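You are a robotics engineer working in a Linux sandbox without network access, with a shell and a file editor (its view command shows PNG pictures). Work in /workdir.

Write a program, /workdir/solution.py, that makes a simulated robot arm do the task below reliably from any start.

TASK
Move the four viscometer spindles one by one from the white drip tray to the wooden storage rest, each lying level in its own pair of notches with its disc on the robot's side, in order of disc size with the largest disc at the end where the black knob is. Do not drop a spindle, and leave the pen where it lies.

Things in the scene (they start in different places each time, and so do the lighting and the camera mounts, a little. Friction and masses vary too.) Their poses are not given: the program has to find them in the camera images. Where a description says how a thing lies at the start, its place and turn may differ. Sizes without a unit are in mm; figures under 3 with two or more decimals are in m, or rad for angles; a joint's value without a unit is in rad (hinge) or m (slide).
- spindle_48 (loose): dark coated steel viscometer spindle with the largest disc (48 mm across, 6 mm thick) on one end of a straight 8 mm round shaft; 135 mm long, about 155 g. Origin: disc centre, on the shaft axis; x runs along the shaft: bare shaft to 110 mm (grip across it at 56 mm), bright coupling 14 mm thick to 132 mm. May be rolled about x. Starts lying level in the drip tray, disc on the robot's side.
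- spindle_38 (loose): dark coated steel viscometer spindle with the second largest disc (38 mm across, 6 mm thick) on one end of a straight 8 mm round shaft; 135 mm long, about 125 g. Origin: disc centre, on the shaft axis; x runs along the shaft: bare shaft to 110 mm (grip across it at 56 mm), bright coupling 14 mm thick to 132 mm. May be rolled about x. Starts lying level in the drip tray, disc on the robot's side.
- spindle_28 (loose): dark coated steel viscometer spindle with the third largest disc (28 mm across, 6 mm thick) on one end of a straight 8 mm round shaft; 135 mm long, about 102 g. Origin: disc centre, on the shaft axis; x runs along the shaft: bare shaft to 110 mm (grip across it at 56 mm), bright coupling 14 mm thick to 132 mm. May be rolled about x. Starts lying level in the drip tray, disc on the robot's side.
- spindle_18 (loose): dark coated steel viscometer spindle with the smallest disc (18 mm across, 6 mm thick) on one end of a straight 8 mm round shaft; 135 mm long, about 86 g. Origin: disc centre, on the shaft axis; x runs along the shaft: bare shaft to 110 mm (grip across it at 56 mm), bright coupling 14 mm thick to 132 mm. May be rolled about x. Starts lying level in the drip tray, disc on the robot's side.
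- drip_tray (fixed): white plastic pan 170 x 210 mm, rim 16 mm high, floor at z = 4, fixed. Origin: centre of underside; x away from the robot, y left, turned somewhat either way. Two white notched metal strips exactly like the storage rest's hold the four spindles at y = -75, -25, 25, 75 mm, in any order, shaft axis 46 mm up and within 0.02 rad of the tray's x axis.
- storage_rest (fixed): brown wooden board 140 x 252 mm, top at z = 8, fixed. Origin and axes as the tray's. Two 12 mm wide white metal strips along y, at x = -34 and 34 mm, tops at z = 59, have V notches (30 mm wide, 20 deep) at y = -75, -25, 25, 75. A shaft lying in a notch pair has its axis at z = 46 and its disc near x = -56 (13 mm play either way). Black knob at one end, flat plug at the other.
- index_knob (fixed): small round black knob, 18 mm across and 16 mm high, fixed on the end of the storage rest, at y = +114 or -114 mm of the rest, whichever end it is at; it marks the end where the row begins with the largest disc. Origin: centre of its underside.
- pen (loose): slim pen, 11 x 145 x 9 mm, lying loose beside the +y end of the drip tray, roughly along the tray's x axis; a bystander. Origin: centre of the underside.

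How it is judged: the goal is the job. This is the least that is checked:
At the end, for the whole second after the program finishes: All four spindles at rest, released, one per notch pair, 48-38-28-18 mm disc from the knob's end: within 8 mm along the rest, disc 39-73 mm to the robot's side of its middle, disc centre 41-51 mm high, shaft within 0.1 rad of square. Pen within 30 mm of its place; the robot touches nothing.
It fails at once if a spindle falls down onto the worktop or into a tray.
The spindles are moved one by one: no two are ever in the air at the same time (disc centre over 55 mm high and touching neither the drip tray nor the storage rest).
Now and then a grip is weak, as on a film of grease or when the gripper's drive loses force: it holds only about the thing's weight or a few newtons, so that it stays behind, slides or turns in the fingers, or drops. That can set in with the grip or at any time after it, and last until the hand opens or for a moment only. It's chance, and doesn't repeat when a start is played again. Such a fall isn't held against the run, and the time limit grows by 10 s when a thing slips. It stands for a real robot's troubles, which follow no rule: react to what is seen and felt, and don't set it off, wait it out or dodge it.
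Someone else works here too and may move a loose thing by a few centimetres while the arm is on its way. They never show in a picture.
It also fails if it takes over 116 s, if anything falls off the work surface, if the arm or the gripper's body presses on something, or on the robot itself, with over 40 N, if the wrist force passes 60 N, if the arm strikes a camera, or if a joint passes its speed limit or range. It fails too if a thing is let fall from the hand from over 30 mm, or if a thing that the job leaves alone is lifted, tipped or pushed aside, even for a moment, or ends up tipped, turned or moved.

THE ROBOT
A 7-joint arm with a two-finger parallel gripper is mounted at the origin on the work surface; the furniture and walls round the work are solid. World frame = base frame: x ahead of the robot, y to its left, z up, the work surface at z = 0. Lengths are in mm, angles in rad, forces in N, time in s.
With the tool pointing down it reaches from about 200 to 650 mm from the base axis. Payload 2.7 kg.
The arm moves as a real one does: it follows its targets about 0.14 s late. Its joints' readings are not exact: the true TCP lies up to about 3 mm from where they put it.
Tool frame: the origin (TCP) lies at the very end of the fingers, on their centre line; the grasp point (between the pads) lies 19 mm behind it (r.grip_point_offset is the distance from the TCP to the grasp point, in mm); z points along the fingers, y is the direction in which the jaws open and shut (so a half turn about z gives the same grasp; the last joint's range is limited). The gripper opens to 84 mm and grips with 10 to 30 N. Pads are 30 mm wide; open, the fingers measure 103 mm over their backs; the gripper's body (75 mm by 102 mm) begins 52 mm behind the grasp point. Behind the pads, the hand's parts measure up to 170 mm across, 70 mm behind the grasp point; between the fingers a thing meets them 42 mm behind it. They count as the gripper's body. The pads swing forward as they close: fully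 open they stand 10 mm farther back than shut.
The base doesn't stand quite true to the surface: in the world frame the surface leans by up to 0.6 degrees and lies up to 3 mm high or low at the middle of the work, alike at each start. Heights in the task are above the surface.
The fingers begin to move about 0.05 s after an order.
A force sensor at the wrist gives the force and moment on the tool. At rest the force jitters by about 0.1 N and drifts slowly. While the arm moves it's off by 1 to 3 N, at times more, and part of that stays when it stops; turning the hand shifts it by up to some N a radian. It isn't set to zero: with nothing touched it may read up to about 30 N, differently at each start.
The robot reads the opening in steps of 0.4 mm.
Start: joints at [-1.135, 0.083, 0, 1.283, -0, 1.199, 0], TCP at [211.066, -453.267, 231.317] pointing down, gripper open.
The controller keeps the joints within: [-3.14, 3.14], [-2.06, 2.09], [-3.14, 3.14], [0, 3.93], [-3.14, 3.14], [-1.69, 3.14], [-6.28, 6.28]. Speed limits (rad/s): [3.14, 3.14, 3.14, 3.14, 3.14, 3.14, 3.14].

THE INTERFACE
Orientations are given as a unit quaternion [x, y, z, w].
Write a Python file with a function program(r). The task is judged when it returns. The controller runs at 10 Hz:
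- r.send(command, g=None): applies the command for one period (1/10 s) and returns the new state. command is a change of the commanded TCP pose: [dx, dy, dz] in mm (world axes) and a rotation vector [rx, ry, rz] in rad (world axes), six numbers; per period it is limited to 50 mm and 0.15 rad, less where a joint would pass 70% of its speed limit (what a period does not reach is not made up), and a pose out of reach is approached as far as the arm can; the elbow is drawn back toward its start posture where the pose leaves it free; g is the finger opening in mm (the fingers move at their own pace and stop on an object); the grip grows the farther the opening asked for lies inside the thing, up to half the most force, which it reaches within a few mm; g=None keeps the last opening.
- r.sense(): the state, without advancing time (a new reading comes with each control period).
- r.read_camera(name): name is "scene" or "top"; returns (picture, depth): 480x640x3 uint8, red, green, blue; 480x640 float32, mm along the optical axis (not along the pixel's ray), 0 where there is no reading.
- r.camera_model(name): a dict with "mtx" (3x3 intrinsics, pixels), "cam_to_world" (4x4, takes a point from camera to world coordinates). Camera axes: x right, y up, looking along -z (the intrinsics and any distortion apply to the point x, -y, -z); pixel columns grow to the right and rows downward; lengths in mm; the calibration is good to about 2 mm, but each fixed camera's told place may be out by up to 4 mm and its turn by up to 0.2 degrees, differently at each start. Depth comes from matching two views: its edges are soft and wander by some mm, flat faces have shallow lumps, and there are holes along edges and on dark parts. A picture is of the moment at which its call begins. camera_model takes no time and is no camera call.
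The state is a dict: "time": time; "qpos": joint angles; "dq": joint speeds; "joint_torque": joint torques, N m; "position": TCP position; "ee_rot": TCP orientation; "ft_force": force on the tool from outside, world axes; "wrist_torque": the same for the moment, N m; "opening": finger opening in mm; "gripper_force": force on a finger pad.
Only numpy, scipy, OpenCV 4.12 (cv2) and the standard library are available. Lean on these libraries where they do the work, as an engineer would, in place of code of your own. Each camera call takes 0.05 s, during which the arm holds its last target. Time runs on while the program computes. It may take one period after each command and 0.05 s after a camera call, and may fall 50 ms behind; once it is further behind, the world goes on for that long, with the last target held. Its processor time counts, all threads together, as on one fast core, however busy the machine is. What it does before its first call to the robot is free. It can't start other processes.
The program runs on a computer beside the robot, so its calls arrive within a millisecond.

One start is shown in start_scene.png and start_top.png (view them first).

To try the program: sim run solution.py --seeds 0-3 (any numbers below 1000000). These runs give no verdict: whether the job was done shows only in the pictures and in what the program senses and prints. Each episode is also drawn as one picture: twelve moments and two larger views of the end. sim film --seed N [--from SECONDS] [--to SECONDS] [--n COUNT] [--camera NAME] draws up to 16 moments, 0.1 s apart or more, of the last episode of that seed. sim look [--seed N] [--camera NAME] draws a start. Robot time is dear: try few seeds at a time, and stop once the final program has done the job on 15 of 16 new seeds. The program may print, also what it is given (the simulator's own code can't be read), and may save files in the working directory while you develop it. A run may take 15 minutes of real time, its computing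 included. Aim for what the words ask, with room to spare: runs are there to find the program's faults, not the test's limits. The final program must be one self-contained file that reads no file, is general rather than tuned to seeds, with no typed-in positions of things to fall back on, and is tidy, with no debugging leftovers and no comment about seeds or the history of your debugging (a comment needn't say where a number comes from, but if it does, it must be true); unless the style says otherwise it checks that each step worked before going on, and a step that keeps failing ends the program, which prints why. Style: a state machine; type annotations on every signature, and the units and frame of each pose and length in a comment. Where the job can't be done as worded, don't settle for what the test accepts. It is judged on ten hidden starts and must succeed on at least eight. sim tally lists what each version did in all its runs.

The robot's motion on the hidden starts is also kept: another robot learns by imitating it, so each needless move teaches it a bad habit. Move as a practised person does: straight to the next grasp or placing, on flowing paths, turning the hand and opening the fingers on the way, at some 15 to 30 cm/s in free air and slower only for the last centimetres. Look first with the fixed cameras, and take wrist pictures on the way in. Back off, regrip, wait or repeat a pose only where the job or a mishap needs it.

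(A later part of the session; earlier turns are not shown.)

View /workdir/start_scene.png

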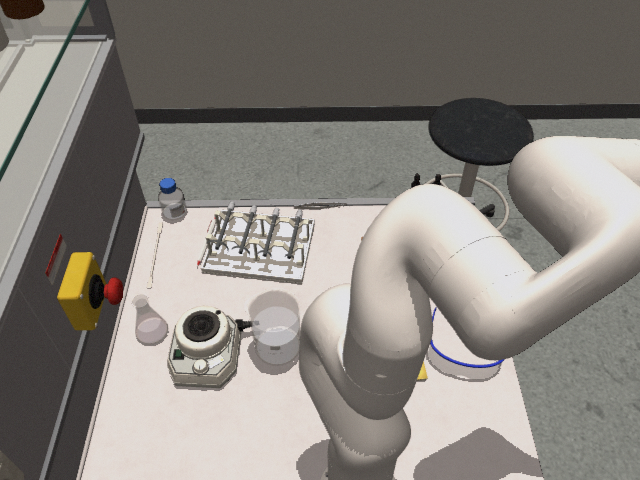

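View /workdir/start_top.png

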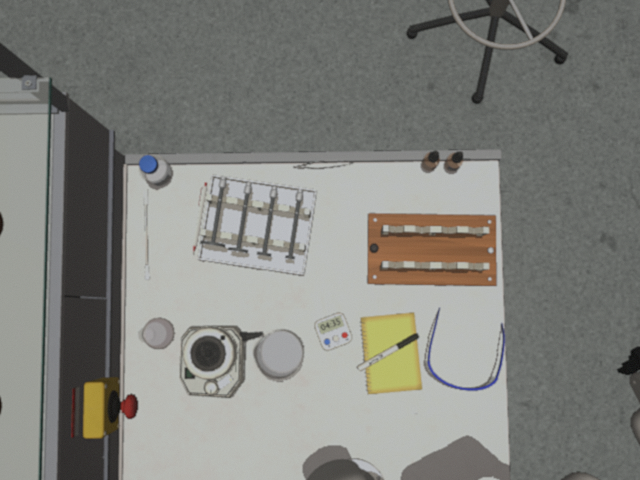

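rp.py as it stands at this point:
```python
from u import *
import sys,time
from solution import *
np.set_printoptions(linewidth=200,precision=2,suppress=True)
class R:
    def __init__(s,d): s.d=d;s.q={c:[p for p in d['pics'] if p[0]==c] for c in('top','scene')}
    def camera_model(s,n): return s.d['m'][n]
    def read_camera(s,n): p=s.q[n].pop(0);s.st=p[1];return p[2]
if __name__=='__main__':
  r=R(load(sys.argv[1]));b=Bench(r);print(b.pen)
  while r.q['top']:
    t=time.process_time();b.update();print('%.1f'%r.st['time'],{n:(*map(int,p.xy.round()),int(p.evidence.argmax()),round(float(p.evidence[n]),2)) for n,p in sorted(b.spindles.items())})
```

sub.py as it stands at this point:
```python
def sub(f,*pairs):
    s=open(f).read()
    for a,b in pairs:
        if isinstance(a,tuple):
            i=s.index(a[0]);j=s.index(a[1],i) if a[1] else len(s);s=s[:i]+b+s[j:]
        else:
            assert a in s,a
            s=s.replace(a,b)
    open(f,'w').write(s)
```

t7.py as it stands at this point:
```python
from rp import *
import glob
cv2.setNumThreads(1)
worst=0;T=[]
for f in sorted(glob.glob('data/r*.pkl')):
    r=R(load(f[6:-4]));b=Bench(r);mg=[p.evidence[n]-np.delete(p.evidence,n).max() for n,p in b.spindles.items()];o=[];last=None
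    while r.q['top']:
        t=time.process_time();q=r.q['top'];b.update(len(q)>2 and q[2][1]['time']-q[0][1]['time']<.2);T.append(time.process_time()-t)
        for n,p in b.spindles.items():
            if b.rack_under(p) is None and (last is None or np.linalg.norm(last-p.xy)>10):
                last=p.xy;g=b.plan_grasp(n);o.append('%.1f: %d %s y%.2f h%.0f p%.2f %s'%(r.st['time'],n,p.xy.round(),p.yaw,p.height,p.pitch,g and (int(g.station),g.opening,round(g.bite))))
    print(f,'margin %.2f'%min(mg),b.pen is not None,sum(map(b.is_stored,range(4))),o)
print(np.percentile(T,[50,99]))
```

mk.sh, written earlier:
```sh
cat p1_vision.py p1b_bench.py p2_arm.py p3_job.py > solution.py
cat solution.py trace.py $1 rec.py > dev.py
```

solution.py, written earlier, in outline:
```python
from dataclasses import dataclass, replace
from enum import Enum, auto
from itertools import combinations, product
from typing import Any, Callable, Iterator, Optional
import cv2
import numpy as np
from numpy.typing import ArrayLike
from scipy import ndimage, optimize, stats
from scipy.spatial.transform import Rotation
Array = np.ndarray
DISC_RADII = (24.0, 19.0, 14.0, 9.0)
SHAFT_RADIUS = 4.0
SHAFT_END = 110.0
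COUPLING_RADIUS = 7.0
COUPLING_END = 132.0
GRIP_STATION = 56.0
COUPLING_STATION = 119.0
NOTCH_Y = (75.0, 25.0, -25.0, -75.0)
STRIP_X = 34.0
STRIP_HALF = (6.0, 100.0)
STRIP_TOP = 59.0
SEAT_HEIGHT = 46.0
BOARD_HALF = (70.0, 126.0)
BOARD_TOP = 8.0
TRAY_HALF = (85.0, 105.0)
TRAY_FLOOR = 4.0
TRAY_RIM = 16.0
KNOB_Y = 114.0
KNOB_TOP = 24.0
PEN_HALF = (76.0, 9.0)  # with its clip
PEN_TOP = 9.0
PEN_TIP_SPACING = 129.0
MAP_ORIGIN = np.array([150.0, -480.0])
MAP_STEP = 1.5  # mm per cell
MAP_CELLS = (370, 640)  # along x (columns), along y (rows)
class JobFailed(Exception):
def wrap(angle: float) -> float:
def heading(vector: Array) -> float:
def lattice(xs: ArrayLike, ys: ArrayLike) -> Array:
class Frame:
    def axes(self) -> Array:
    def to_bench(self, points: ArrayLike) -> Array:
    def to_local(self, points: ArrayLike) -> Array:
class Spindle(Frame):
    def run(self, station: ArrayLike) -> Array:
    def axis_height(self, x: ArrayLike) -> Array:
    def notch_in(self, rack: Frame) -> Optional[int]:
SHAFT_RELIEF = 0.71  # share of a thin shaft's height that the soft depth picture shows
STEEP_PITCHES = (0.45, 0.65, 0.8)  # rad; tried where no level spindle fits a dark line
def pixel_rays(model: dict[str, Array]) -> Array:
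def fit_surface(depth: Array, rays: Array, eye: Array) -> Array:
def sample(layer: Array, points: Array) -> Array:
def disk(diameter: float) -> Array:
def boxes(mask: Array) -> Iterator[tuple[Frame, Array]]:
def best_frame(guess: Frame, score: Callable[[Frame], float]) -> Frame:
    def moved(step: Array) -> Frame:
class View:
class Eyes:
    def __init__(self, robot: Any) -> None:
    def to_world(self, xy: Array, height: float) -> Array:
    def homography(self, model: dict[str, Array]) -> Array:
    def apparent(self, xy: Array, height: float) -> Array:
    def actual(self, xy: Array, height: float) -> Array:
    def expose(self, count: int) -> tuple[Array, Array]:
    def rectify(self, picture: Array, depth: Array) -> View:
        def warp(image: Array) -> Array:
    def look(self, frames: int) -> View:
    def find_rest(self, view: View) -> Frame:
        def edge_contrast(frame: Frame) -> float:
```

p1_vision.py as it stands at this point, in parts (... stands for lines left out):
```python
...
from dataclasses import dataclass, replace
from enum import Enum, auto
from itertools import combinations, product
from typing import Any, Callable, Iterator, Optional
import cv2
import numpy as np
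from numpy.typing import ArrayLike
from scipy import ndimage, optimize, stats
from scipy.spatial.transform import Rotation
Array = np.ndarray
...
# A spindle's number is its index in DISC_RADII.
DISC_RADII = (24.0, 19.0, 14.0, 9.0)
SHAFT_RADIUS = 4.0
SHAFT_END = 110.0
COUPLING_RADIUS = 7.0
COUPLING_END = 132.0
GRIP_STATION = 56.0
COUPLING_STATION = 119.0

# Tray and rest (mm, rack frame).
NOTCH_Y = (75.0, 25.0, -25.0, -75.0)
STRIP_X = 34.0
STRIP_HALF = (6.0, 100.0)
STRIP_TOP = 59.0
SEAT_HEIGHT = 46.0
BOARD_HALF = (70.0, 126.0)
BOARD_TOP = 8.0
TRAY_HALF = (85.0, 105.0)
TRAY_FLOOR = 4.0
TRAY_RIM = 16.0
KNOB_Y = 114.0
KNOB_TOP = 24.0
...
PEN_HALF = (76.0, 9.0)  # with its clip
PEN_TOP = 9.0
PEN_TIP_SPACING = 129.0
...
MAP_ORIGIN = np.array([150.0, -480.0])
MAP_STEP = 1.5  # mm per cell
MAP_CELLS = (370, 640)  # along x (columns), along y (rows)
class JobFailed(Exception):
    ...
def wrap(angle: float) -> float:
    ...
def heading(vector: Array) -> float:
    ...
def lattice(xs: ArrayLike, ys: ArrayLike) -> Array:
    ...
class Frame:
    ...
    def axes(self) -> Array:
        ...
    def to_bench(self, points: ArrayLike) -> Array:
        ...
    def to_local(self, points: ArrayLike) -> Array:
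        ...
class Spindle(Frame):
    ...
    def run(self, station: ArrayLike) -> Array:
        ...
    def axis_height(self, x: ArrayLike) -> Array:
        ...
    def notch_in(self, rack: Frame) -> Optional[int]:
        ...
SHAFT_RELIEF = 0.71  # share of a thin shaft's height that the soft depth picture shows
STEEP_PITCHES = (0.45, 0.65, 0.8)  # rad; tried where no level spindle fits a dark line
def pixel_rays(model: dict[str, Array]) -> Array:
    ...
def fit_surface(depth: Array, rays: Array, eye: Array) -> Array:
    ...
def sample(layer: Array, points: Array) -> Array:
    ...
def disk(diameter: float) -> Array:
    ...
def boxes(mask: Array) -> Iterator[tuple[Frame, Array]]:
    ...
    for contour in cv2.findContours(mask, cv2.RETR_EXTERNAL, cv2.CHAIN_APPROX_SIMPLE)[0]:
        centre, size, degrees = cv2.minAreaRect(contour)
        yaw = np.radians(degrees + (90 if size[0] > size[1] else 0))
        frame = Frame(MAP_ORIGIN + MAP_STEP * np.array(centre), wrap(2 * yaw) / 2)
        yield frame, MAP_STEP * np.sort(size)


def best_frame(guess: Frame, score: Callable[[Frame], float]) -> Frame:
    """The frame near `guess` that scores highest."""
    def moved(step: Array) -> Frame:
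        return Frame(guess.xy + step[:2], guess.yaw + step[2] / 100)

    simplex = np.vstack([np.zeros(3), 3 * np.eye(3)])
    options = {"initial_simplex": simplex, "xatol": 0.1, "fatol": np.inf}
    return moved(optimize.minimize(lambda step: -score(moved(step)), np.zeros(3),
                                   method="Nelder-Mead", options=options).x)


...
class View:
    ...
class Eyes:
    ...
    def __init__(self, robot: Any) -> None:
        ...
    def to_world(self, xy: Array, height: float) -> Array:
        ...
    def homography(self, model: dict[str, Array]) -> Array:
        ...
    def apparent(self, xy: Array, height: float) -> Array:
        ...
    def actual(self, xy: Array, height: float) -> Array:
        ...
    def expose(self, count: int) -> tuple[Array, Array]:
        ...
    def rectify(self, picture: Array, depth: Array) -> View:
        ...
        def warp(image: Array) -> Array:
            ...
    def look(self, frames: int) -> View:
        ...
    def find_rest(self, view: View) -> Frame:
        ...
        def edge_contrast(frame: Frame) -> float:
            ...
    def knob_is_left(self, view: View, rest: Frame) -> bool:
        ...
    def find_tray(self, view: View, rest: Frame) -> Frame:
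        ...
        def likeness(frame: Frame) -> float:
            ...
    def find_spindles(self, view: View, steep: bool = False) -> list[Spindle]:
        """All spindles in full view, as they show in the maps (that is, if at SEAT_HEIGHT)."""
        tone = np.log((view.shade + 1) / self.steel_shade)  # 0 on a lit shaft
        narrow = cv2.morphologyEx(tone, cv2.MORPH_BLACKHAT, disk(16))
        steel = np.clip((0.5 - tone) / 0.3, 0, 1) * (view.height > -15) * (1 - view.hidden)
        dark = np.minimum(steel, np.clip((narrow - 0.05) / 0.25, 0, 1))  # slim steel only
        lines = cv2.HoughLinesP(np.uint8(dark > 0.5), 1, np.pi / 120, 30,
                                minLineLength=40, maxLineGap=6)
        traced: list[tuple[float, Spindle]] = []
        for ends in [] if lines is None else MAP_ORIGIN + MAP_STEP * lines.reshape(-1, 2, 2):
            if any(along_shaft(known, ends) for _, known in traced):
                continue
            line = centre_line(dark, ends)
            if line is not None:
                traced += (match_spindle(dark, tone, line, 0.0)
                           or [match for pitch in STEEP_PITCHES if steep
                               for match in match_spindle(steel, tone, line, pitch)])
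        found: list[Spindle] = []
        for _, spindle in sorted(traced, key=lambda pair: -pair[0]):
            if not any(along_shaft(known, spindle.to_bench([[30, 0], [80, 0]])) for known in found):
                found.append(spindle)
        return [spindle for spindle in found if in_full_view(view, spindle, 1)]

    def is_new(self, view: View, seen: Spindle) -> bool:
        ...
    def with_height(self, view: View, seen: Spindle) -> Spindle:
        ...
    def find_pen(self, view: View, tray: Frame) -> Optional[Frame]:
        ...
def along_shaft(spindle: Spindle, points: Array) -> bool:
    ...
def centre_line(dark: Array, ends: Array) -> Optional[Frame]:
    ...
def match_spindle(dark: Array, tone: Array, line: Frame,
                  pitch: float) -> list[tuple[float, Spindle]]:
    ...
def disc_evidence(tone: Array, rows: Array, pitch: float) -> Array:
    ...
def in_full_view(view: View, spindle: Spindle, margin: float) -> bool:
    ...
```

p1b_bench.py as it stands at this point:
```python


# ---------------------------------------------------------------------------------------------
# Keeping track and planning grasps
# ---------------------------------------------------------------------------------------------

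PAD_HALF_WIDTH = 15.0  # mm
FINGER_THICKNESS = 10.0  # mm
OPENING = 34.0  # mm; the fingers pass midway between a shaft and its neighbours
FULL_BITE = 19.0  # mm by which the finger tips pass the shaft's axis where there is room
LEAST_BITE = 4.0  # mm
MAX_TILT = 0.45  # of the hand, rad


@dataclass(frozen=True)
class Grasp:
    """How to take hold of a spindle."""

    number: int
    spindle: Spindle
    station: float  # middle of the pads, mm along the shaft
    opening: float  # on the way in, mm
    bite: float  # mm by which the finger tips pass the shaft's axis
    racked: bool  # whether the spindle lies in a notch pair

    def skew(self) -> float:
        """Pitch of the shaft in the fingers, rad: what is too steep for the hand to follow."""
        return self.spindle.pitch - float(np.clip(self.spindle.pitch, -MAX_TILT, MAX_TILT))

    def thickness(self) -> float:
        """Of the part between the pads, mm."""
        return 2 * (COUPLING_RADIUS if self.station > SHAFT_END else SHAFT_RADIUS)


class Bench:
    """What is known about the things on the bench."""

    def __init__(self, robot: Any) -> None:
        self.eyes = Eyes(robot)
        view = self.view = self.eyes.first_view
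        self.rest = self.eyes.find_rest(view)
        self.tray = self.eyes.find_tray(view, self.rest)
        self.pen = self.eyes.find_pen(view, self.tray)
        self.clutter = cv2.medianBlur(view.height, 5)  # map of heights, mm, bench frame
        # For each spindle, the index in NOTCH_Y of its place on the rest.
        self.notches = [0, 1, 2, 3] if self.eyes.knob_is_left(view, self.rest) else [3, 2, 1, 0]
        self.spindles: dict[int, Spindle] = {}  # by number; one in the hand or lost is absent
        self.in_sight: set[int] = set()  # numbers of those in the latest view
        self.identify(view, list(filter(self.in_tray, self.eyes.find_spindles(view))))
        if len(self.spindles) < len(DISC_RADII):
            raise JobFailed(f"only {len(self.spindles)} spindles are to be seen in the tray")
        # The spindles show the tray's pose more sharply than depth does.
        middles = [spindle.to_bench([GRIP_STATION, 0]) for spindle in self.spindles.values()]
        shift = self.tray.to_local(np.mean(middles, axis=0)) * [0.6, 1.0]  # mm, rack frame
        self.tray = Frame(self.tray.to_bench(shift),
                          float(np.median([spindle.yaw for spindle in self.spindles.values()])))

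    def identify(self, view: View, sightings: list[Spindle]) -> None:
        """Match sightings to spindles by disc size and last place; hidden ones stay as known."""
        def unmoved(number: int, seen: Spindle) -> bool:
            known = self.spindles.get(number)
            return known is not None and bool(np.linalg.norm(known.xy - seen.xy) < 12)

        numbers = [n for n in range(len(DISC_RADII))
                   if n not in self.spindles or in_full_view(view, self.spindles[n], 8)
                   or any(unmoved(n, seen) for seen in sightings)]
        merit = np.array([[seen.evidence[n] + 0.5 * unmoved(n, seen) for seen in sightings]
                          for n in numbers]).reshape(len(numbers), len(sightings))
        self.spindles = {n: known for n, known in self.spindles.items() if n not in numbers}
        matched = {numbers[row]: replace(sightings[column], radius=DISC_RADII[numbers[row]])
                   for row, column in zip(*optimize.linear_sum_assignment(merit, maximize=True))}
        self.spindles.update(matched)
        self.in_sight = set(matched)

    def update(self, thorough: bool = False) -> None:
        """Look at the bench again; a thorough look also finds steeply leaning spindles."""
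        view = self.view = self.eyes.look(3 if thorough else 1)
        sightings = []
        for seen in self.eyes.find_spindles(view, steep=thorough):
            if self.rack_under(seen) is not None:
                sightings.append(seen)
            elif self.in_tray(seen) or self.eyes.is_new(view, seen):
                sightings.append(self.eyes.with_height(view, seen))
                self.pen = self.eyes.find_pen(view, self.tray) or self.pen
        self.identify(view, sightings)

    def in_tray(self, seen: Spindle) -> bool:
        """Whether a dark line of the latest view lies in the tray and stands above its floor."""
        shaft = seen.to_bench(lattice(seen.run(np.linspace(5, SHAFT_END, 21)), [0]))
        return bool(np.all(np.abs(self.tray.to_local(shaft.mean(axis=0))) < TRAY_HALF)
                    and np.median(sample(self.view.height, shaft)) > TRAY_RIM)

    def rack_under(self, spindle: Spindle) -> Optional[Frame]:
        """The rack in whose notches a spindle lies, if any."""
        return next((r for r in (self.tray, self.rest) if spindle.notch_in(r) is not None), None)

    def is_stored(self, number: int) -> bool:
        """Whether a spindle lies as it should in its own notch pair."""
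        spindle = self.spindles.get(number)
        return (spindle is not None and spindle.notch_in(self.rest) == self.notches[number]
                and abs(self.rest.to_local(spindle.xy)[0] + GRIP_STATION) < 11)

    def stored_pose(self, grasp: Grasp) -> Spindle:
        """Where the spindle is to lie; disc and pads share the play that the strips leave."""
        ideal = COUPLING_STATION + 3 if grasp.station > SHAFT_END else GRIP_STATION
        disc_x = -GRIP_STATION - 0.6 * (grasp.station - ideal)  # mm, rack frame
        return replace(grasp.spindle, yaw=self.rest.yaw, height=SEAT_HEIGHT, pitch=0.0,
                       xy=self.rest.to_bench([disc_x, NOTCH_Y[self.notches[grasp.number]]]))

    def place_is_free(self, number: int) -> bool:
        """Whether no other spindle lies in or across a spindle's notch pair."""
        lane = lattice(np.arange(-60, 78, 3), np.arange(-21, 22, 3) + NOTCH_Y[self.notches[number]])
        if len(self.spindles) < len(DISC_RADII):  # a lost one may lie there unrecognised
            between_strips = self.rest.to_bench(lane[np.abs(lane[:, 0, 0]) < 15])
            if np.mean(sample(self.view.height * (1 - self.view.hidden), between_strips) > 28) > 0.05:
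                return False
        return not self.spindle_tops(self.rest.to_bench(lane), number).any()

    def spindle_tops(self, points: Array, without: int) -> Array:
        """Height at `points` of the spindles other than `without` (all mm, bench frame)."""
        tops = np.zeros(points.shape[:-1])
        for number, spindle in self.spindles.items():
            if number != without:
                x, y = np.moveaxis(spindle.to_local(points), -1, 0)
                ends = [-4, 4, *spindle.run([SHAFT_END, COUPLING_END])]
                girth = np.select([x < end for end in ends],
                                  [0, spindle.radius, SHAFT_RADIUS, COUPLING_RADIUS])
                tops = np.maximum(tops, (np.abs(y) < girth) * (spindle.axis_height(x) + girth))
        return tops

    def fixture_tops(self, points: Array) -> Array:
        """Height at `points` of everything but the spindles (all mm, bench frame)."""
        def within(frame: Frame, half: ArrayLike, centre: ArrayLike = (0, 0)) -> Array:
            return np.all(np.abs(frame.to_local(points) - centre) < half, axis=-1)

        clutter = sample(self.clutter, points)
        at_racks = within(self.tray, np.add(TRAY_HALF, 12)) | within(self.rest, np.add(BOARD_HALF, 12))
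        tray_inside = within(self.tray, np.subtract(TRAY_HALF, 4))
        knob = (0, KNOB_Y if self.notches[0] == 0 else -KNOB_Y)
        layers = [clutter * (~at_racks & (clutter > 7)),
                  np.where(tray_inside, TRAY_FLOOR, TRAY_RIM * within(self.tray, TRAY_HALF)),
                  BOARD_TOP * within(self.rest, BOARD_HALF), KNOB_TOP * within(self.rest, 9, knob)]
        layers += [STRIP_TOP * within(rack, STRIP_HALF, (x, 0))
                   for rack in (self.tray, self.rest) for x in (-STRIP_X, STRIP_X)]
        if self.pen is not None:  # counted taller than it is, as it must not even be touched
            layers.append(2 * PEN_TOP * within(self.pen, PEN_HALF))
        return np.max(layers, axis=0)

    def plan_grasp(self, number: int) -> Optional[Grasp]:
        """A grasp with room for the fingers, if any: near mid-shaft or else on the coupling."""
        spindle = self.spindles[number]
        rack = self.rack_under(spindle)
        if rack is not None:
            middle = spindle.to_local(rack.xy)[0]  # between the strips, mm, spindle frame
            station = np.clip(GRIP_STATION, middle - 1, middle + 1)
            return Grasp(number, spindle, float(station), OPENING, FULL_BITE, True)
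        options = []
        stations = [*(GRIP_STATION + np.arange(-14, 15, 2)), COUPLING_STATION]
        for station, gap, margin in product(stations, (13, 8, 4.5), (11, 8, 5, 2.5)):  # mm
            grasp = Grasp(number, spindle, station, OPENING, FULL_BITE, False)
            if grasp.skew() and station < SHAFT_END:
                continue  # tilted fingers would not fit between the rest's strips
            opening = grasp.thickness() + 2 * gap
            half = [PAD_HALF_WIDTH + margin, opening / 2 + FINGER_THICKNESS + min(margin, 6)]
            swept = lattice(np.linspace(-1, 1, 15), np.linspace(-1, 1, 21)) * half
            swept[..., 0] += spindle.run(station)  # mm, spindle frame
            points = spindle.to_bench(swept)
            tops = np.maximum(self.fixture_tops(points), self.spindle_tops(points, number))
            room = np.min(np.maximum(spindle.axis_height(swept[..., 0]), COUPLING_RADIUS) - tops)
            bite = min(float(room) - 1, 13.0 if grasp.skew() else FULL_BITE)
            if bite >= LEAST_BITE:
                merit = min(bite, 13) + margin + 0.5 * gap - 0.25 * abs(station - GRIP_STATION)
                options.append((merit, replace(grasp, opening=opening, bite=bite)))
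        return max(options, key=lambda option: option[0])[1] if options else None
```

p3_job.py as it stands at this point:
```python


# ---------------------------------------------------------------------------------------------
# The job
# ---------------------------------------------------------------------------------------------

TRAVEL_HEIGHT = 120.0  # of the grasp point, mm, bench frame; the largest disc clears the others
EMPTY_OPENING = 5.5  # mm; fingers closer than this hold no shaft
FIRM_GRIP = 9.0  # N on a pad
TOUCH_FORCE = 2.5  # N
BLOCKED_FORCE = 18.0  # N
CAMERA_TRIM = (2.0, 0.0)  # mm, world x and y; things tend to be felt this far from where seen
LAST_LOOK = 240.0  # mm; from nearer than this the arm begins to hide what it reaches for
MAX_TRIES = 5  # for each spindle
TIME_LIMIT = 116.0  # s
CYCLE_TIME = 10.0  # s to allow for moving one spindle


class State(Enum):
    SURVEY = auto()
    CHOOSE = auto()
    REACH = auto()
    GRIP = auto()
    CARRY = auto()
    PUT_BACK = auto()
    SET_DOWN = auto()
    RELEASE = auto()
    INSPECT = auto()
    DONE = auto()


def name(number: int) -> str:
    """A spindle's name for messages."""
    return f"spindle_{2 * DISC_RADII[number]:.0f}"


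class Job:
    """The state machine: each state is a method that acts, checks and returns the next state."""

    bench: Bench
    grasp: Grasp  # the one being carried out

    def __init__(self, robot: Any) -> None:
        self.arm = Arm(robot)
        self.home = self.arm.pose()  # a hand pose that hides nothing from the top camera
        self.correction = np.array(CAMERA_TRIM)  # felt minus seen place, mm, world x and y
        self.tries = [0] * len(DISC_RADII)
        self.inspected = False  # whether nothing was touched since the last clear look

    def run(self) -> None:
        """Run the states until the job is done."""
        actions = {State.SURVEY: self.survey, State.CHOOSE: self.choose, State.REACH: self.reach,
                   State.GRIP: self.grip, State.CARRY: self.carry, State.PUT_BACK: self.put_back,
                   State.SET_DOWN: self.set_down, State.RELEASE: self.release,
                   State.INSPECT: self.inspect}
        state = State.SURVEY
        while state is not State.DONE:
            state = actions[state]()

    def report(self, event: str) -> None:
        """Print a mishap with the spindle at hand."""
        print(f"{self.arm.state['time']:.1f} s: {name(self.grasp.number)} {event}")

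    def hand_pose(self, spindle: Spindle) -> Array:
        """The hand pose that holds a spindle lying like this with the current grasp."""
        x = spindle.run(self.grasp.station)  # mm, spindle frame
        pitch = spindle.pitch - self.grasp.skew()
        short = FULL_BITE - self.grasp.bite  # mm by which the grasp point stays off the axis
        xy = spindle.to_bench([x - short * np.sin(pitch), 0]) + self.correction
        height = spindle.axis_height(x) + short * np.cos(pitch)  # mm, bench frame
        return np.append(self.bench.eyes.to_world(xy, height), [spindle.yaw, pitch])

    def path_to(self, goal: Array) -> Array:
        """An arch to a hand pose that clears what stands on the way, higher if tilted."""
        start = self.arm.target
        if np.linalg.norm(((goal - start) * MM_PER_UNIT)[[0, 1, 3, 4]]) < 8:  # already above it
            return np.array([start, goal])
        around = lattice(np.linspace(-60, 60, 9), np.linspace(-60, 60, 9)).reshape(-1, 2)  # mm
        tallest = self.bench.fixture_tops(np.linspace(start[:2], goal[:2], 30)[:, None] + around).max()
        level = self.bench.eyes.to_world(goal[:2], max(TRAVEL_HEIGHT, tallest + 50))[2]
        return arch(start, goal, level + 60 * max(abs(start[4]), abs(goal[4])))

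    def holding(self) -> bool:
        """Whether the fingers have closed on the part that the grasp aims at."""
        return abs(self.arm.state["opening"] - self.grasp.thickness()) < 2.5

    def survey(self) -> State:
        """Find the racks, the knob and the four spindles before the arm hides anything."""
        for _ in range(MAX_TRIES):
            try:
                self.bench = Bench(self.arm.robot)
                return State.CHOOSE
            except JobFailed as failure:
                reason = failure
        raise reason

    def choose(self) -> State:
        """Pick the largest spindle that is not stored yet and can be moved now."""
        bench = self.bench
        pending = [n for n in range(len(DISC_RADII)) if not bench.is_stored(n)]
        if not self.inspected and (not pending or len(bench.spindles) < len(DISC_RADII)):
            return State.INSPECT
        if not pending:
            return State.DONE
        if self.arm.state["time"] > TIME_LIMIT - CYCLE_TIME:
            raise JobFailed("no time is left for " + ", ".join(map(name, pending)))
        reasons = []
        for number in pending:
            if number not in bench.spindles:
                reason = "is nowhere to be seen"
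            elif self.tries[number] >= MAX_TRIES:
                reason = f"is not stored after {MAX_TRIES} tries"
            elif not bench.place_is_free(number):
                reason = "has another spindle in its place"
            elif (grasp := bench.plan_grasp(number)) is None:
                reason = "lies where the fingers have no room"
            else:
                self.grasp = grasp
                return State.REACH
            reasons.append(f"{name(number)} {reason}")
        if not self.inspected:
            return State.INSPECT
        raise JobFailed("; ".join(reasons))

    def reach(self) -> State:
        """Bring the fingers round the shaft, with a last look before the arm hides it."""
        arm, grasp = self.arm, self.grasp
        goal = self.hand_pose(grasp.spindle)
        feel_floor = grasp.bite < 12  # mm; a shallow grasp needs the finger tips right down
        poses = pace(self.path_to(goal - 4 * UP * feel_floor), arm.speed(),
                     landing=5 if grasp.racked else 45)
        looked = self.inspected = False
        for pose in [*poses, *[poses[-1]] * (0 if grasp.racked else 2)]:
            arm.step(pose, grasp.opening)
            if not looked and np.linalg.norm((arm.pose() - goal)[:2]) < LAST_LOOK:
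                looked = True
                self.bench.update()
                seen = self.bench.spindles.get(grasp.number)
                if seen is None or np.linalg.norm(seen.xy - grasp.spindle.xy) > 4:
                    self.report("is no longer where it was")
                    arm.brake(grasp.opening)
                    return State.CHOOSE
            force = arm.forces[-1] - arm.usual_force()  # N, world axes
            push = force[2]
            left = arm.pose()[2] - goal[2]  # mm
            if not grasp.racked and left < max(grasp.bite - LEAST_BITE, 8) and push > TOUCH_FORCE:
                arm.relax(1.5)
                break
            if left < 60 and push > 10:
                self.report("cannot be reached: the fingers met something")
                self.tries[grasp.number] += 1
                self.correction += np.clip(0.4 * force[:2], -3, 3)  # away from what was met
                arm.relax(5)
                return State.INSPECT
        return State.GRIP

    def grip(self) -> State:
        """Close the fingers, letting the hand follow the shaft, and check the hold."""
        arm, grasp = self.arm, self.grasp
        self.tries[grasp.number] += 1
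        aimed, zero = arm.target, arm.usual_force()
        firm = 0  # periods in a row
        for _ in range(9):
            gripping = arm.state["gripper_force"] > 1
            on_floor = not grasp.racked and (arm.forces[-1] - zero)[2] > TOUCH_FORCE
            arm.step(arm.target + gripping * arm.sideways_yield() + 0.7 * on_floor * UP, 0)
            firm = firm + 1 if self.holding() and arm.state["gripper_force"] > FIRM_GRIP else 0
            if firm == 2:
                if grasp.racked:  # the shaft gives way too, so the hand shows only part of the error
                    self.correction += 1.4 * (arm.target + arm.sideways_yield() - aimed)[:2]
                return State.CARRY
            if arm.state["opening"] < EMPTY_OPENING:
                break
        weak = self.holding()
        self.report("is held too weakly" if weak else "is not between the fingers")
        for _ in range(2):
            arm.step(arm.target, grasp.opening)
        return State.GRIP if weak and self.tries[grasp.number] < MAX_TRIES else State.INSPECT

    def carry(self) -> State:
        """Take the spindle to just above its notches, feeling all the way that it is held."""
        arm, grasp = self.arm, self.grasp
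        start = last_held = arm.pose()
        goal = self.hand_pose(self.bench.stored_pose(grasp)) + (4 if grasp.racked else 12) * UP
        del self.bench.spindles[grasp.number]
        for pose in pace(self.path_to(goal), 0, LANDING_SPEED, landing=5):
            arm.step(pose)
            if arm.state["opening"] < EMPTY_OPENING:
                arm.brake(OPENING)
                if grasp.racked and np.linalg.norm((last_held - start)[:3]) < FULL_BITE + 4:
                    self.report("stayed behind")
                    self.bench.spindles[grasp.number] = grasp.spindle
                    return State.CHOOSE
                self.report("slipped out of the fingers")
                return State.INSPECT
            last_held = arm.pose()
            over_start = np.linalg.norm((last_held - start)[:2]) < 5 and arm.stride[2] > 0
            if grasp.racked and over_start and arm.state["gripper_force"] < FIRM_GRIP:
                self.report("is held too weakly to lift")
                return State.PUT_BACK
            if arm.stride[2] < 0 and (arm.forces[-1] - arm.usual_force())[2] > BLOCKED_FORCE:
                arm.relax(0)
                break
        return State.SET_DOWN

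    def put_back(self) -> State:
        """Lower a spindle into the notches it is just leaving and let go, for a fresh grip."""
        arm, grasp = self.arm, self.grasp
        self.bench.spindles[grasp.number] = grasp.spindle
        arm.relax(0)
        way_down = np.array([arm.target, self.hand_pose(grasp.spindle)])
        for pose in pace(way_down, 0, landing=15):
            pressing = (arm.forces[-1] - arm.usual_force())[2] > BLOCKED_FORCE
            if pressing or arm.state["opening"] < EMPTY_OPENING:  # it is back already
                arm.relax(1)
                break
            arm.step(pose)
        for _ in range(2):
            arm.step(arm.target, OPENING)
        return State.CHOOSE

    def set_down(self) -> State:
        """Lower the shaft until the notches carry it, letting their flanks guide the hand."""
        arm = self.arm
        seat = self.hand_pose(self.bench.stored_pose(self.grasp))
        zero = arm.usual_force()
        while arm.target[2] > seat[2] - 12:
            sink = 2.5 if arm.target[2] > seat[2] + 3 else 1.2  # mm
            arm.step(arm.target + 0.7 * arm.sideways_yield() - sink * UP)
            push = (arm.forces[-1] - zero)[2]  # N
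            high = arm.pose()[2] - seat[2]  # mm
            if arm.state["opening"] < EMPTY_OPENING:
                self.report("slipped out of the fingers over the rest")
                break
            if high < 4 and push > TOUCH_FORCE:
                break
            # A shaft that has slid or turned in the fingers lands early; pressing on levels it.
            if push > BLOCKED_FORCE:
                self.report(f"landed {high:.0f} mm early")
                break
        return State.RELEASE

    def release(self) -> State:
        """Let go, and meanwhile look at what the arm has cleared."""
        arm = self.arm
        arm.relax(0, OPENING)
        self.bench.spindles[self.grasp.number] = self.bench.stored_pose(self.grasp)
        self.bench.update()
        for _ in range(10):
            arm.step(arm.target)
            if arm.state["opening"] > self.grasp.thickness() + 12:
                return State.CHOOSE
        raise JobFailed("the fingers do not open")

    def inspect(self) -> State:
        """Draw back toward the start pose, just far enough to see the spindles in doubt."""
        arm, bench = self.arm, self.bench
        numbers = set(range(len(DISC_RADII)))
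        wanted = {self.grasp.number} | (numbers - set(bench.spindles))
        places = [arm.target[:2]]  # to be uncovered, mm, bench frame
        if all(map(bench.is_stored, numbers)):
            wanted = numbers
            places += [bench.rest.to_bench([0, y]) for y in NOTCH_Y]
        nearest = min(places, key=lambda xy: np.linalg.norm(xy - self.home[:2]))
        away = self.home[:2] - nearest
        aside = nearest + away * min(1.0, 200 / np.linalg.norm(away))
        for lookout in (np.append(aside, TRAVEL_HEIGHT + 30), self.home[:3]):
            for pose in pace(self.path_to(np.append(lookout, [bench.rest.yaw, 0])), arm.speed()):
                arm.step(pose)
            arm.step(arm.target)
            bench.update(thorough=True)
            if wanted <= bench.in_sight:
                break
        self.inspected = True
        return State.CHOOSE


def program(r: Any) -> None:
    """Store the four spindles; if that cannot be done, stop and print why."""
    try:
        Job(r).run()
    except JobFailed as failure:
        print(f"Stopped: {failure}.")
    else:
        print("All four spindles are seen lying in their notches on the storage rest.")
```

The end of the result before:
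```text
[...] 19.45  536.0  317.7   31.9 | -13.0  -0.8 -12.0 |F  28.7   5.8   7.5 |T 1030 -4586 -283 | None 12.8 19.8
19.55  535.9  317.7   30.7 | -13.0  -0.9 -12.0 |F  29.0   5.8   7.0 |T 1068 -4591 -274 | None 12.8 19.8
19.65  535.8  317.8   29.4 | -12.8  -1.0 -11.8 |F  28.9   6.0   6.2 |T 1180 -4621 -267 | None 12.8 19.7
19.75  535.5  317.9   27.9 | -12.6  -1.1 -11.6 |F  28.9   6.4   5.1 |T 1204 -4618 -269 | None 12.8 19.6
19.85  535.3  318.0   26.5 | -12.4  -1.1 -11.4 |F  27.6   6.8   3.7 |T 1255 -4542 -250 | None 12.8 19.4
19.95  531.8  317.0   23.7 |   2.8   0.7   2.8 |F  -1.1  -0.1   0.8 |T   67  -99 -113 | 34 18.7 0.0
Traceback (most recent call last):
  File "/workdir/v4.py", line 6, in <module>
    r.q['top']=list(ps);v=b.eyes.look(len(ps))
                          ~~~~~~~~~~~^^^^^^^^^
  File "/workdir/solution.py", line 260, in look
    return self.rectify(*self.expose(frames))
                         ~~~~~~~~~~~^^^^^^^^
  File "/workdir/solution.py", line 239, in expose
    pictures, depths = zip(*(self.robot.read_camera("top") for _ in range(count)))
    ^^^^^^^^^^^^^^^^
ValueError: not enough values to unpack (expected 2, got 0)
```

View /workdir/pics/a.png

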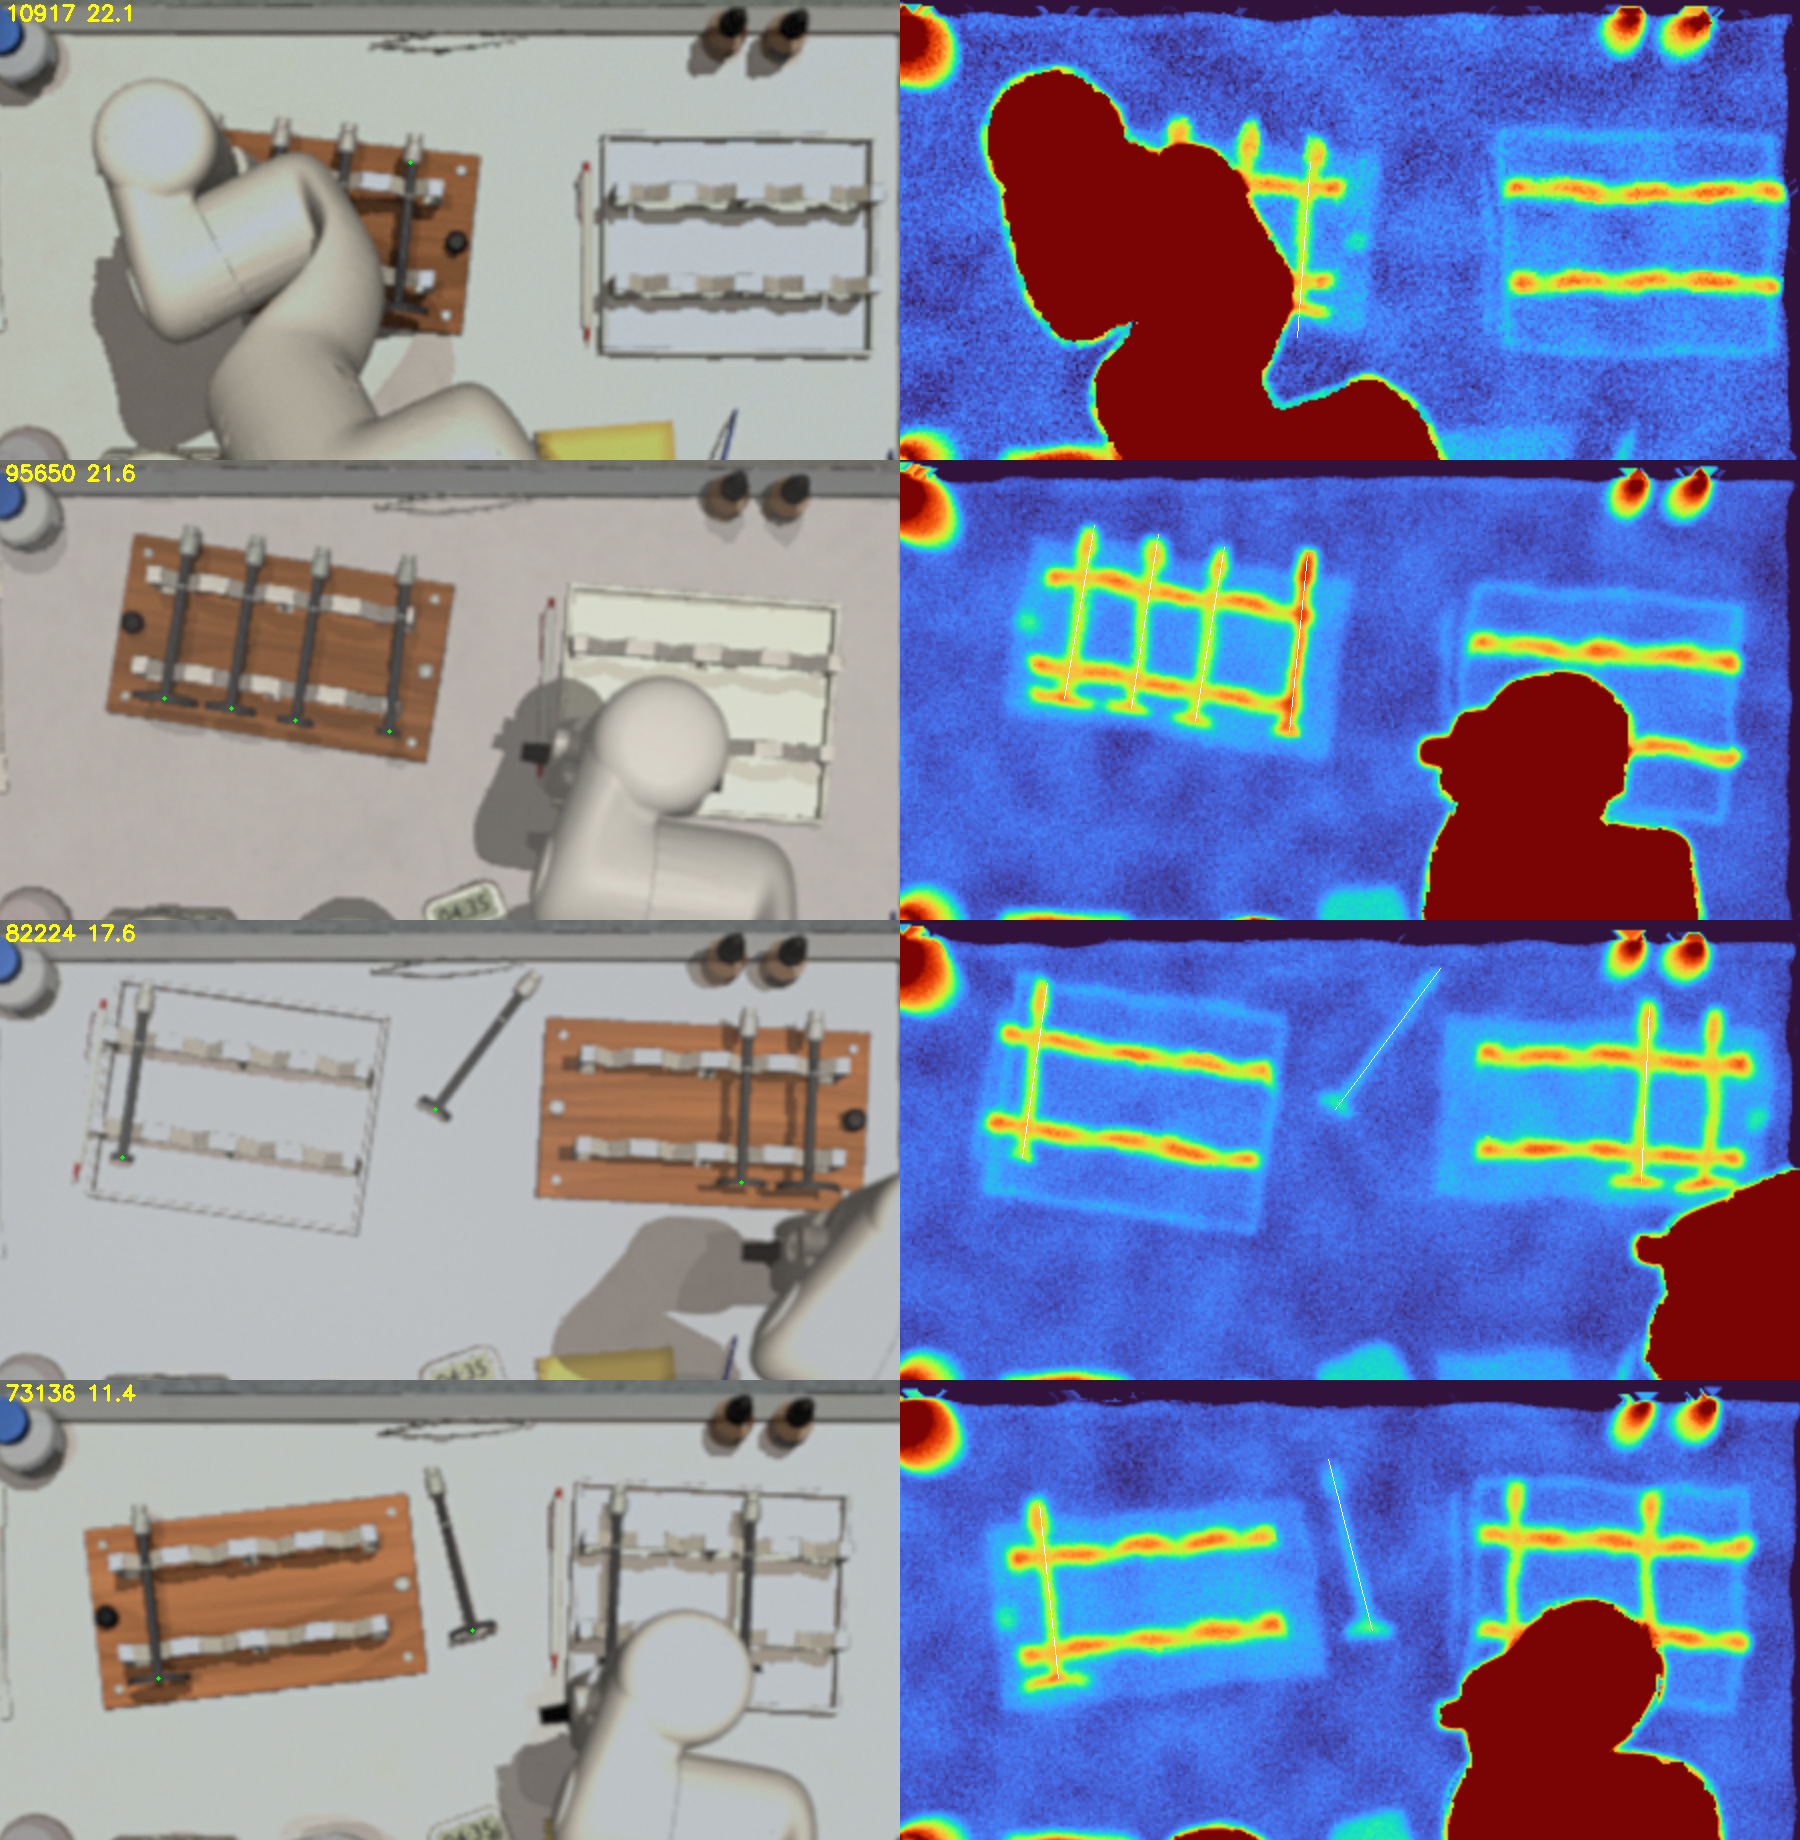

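```bash
cd /workdir; cat > t10.py <<'E'
from rp import *
import glob
from multiprocessing import Pool
cv2.setNumThreads(1)
def go(f):
    rng=np.random.default_rng(0);r=R(load(f[6:-4]));first=r.q['top'][0];b=Bench(r);out=[];N=0
    for c,st,(im,dp) in [first]+r.q['top'][1:12:2]+r.q['top'][-1:]:
        res=[[s for s in b.eyes.find_spindles(b.eyes.rectify(np.float32(np.clip(im+rng.normal(0,1,im.shape),0,255)),dp)) if b.rack_under(s)] for k in range(5)]
        ref=max(res,key=len)
        for x in res:
            for s in ref:
                N+=1;d=min([np.linalg.norm(s.xy-q.xy) for q in x]+[99])
                if d>3: out.append((f[6:-4],round(st['time'],1),s.radius,round(d)))
    return N,out
o=Pool(4).map(go,sorted(glob.glob('data/r*.pkl')));print(sum(a for a,_ in o),sum((b for _,b in o),[]))
E
OPENBLAS_NUM_THREADS=1 python3 t10.py
```

```text
2540 [('63671', 0.0, 9.0, 50)]
```

```bash
cd /workdir; cat > t11.py <<'E'
from rp import *
import solution as S
ms,cl=S.match_spindle,S.centre_line;LOG=[]
def cl2(d,e):
    l=cl(d,e);LOG.append(['seg',b.tray.to_local(e).round().ravel(),l and (b.tray.to_local(l.xy).round(1),round(wrap(l.yaw-b.tray.yaw),3))]);return l
def ms2(*a):
    m=ms(*a);LOG[-1].append([(round(s,2),b.tray.to_local(p.xy).round(1),p.radius) for s,p in m]);return m
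for n,t in(('63671',0),('30195',7.1)):
    S.match_spindle,S.centre_line=ms,cl
    r=R(load(n));im,dp=[p for p in r.q['top'] if p[1]['time']>=t][0][2];b=Bench(r);S.match_spindle,S.centre_line=ms2,cl2;rng=np.random.default_rng(1);bad=0
    for k in range(60):
        LOG.clear();x=[s for s in b.eyes.find_spindles(b.eyes.rectify(np.float32(np.clip(im+rng.normal(0,.7,im.shape),0,255)),dp)) if b.rack_under(s) is b.tray]
        if len(x)<(4 if t==0 else 3):
            bad+=1
            if bad==1: print(n,len(x));[print(l) for l in LOG if np.abs(l[1]).max()<110]
    print(n,bad)
E
OPENBLAS_NUM_THREADS=1 python3 t11.py
```

```text
63671 3
['seg', array([-53.,  75.,  55.,  74.]), (array([ 0.9, 74.9]), 0.001), [(1.53, array([-53.1,  74.9]), 19.0)]]
['seg', array([-58., -26.,  46., -23.]), (array([ -6., -25.]), 0.001), [(1.56, array([-57., -25.]), 14.0)]]
['seg', array([-55., -75.,  52., -75.]), (array([ -1.3, -74.9]), 0.002), [(1.55, array([-55.3, -75. ]), 24.0)]]
63671 8
30195 0
```

```bash
cd /workdir; python3 - <<'E'
from sub import sub
sub('p1_vision.py',
("COUPLING_STATION = 119.0\n",""),
(("        lines = cv2.HoughLinesP","        traced: list"),""),
("[] if lines is None else MAP_ORIGIN + MAP_STEP * lines.reshape(-1, 2, 2)","straight_runs(np.uint8(dark > 0.5))"),
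("def best_frame",'''def straight_runs(mask: Array) -> list[Array]:
    """The two ends (mm, bench frame) of each long straight run in a mask, longest first."""
    half = 22  # cells; half the shortest run that counts
    mask = cv2.morphologyEx(mask, cv2.MORPH_CLOSE, np.ones((3, 3), np.uint8))
    runs = []
    for angle in np.radians(np.arange(0, 180, 4)):
        direction = np.array([np.cos(angle), np.sin(angle)])
        arm = np.rint(half * direction).astype(int)
        stick = cv2.line(np.zeros((2 * half + 1, 2 * half + 1), np.uint8), half - arm, half + arm, 1)
        middles = cv2.erode(mask, stick, borderValue=0)
        for contour in cv2.findContours(middles, cv2.RETR_EXTERNAL, cv2.CHAIN_APPROX_NONE)[0]:
            cells = contour[:, 0]
            reach = half + np.ptp(cells @ direction) / 2
            runs.append(cells.mean(axis=0) + np.outer([-reach, reach], direction))
    runs.sort(key=lambda ends: -np.linalg.norm(ends[1] - ends[0]))
    return [MAP_ORIGIN + MAP_STEP * ends for ends in runs]


def best_frame'''))
sub('p1b_bench.py',
(("\n    def skew(","\n\nclass Bench"),""),
("MAX_TILT = 0.45","MAX_TILT = 0.6"),
(("        ideal = COUP","        return replace(grasp"),"        disc_x = np.clip(0.4 * (grasp.station - GRIP_STATION), -8, 8) - grasp.station  # mm, rack frame\n"),
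("A grasp with room for the fingers, if any: near mid-shaft or else on the coupling.","A grasp near the middle of the shaft that leaves room for the fingers, if any."),
(("        options = []","            half = [PAD"),'''        if abs(spindle.pitch) > MAX_TILT:
            return None
        options = []
        stations = GRIP_STATION + np.arange(-14, 29, 2)
        for station, gap, margin in product(stations, (13, 8, 4.5), (11, 8, 5, 2.5)):  # all mm
            opening = 2 * (SHAFT_RADIUS + gap)
'''),
("13.0 if grasp.skew() else FULL_BITE","FULL_BITE"),
("merit = min(bite, 13) + margin + 0.5 * gap - 0.25 * abs(station - GRIP_STATION)","merit = min(bite, 13) + margin + 0.5 * gap - 0.025 * (station - GRIP_STATION) ** 2"),
("replace(grasp, opening=opening, bite=bite)","Grasp(number, spindle, station, opening, bite, False)"))
sub('p3_job.py',
("        pitch = spindle.pitch - self.grasp.skew()\n",""),("np.sin(pitch)","np.sin(spindle.pitch)"),("np.cos(pitch)","np.cos(spindle.pitch)"),("[spindle.yaw, pitch]","[spindle.yaw, spindle.pitch]"),
("the fingers have closed on the part that the grasp aims at","the fingers have closed on a shaft"),
('abs(self.arm.state["opening"] - self.grasp.thickness()) < 2.5','EMPTY_OPENING < self.arm.state["opening"] < 2 * SHAFT_RADIUS + 2'),
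("self.grasp.thickness() + 12","0.6 * OPENING"),
(("        feel_floor = grasp","        looked = self"),'''        if grasp.racked:
            poses = pace(self.path_to(goal), arm.speed(), landing=5)
        else:  # creep the last bit; a shallow grasp goes on until the tips feel the floor
            creep = np.arange(4, -5 if grasp.bite < 12 else -1, -1.3)  # mm above the goal
            poses = np.vstack([pace(self.path_to(goal + 5 * UP), arm.speed(), landing=40),
                               goal + np.outer(creep, UP)])
'''),
("for pose in [*poses, *[poses[-1]] * (0 if grasp.racked else 2)]:","for pose in poses:"),
("min(1.0, 200 /","min(1.0, 235 /"),
(("            push = (arm.forces[-1] - zero)[2]  # N\n            high","            if arm.state"),'''            force = arm.forces[-1] - zero  # N, world axes
            high = arm.pose()[2] - seat[2]  # mm
'''),
("if high < 4 and push > TOUCH_FORCE","if high < 4 and force[2] > TOUCH_FORCE"),
("            if push > BLOCKED_FORCE:\n","            if np.linalg.norm(force) > BLOCKED_FORCE:\n"),
("BLOCKED_FORCE = 18.0","BLOCKED_FORCE = 20.0"))
E
sh mk.sh h_weak.py; cp dev.py dev_weak.py; sh mk.sh h_drop.py; cp dev.py dev_drop.py; export OPENBLAS_NUM_THREADS=1; python3 t10.py; python3 t7.py | grep -v '4 \[\]$'
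```

```text
2540 []
data/r30195.pkl margin 0.56 True 4 ['24.1: 3 [412. -10.] y-0.12 h16 p-0.00 (68, 34.0, 7)']
data/r54748.pkl margin 0.84 True 4 ['13.9: 1 [ 427. -120.] y0.36 h65 p-0.22 (44, 34.0, 19)']
data/r74366.pkl margin 0.90 True 3 []
data/r82224.pkl margin 0.87 True 4 ['17.8: 2 [519.  59.] y-0.61 h14 p-0.05 (54, 34.0, 9)']
data/r84471.pkl margin 0.69 True 3 ['6.8: 0 [460.  18.] y0.16 h28 p-0.16 (68, 34.0, 5)']
data/r99604.pkl margin 0.85 True 3 ['8.3: 0 [430. 312.] y0.26 h31 p0.35 None', '21.5: 0 [428. 323.] y0.01 h40 p0.22 (80, 34.0, 19)']
[0.04 0.08]
```

```bash
cd /workdir; (sim run dev_weak.py --seeds 32-32; sim run dev_drop.py --seeds 40-44) | grep -v drawn
```

```text
seed 32: ran (43.03 s, 0.73 s of it while the program computed)
  peaks (forces smoothed over 0.04 s; joint_speed as a share of its limit): {'wrist_N': 54.54, 'joint_speed': 0.49}
  printed:
    data/r99604.pkl
      loosen 0 7 3 7.81 4.1
    6.3 s: spindle_48 landed 48 mm early
      plan 0 [429. 317.] yaw 0.16 h 31.8 pitch 0.32 [1.28 0.7  0.48 0.54] (82.0, 34.0, 19.0)
    19.1 s: spindle_48 is not between the fingers
      plan 0 [349. 320.] yaw 0.01 h 24.0 pitch 0.41 [0.95 0.28 0.09 0.08] (42.0, 34.0, 19.0)
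    22.9 s: spindle_48 cannot be reached: the fingers met something
      plan 0 [349. 320.] yaw 0.01 h 24.0 pitch 0.39 [0.95 0.17 0.07 0.09] (42.0, 34.0, 19.0)
    27.3 s: spindle_48 cannot be reached: the fingers met something
      loosen 3 1 2 7.86 36.5
    36.6 s: spindle_18 is held too weakly to lift
    corr [-4.1 -8.1] pen [ 13. 116.] notch 0 end {0: (-97.5, 76.8, -0.05, 0), 1: (-55.9, 24.9, 0.0, 1), 2: (-55.5, -24.6, -0.0, 2), 3: (-56.7, -74.6, 0.0, 3)}
    Stopped: spindle_48 is not stored after 5 tries.
1 run
seed 40: ran (24.61 s, 0.31 s of it while the program computed)
  peaks (forces smoothed over 0.04 s; joint_speed as a share of its limit): {'wrist_N': 12.32, 'joint_speed': 0.2}
  printed:
    data/r24204.pkl
    11.8 s: spindle_28 is held too weakly to lift
    corr [2.6 4.4] pen [  1. 116.] notch 3 end {0: (-55.0, -73.9, -0.01, 0), 1: (-56.2, -24.1, -0.0, 1), 2: (-54.8, 25.6, 0.0, 2), 3: (-54.3, 75.5, -0.0, 3)}
    All four spindles are seen lying in their notches on the storage rest.
seed 41: stopped at 1.12 s: the program stopped with an error, or used up its computing time (1.12 s, 0.12 s of it while the program computed)
  peaks (forces smoothed over 0.04 s; joint_speed as a share of its limit): {'wrist_N': 0.02, 'joint_speed': 0.0}
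  printed:
    Traceback (most recent call last):
      File "/workdir/dev_drop.py", line 1020, in _run2
        try: _run(s)
             ~~~~^^^
      File "/workdir/dev_drop.py", line 787, in run
        state = actions[state]()
      File "/workdir/dev_drop.py", line 823, in survey
        raise reason
      File "/workdir/dev_drop.py", line 819, in survey
        self.bench = Bench(self.arm.robot)
                     ~~~~~^^^^^^^^^^^^^^^^
      File "/workdir/dev_drop.py", line 503, in __init__
        raise JobFailed(f"only {len(self.spindles)} spindles are to be seen in the tray")
    program.JobFailed: only 3 spindles are to be seen in the tray
    
    During handling of the above exception, another exception occurred:
    
    Traceback (most recent call last):
      File "/workdir/dev_drop.py", line 1061, in program
        try: _program(R)
             ~~~~~~~~^^^
      File "/workdir/dev_drop.py", line 1012, in program
        Job(r).run()
        ~~~~~~~~~~^^
      File "/workdir/dev_drop.py", line 1022, in _run2
        b=s.bench
          ^^^^^^^
    AttributeError: 'Job' object has no attribute 'bench'. Did you mean: 'reach'?
    data/r28294.pkl
seed 42: ran (43.47 s, 0.52 s of it while the program computed)
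  peaks (forces smoothed over 0.04 s; joint_speed as a share of its limit): {'wrist_N': 10.88, 'joint_speed': 0.54}
  printed:
    data/r510.pkl
    5.5 s: spindle_48 slipped out of the fingers
      plan 0 [582. -98.] yaw -3.00 h 15.4 pitch 0.34 [-0.6  -0.61 -0.62  0.51] (56.0, 34.0, 19.0)
      plan 0 [ 518. -159.] yaw -3.07 h 49.3 pitch -0.02 [1.07 0.26 0.16 0.18] (56.0, 34.0, 19.0)
    corr [1.7 4.3] pen [  0. 116.] notch 3 end {0: (-53.5, -74.6, 0.01, 0), 1: (-56.1, -25.1, 0.02, 1), 2: (-55.3, 25.5, 0.01, 2), 3: (-58.2, 75.3, 0.0, 3)}
    All four spindles are seen lying in their notches on the storage rest.
seed 43: ran (32.71 s, 0.51 s of it while the program computed)
  peaks (forces smoothed over 0.04 s; joint_speed as a share of its limit): {'wrist_N': 6.87, 'joint_speed': 0.26}
  printed:
    data/r71537.pkl
    5.3 s: spindle_48 slipped out of the fingers
      plan 0 [504.   4.] yaw 0.65 h 29.9 pitch -0.18 [0.95 0.19 0.02 0.31] (56.0, 34.0, 9.2)
    20.8 s: spindle_28 is held too weakly to lift
    corr [ 2.1 -0.9] pen [  1. 116.] notch 0 end {0: (-59.2, 75.3, 0.01, 0), 1: (-55.1, 25.5, 0.0, 1), 2: (-54.1, -24.6, -0.0, 2), 3: (-57.0, -74.8, -0.0, 3)}
    All four spindles are seen lying in their notches on the storage rest.
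seed 44: ran (28.97 s, 0.33 s of it while the program computed)
  peaks (forces smoothed over 0.04 s; joint_speed as a share of its limit): {'wrist_N': 7.72, 'joint_speed': 0.22}
  printed:
    data/r92346.pkl
    15.2 s: spindle_28 slipped out of the fingers
    corr [1.7 2.2] pen [  3. 115.] notch 3 end {0: (-56.6, -74.8, 0.0, 0), 1: (-57.1, -25.0, 0.0, 1), 2: (-62.6, 24.9, 0.0, 2), 3: (-55.4, 74.9, 0.0, 3)}
    All four spindles are seen lying in their notches on the storage rest.
5 run
```

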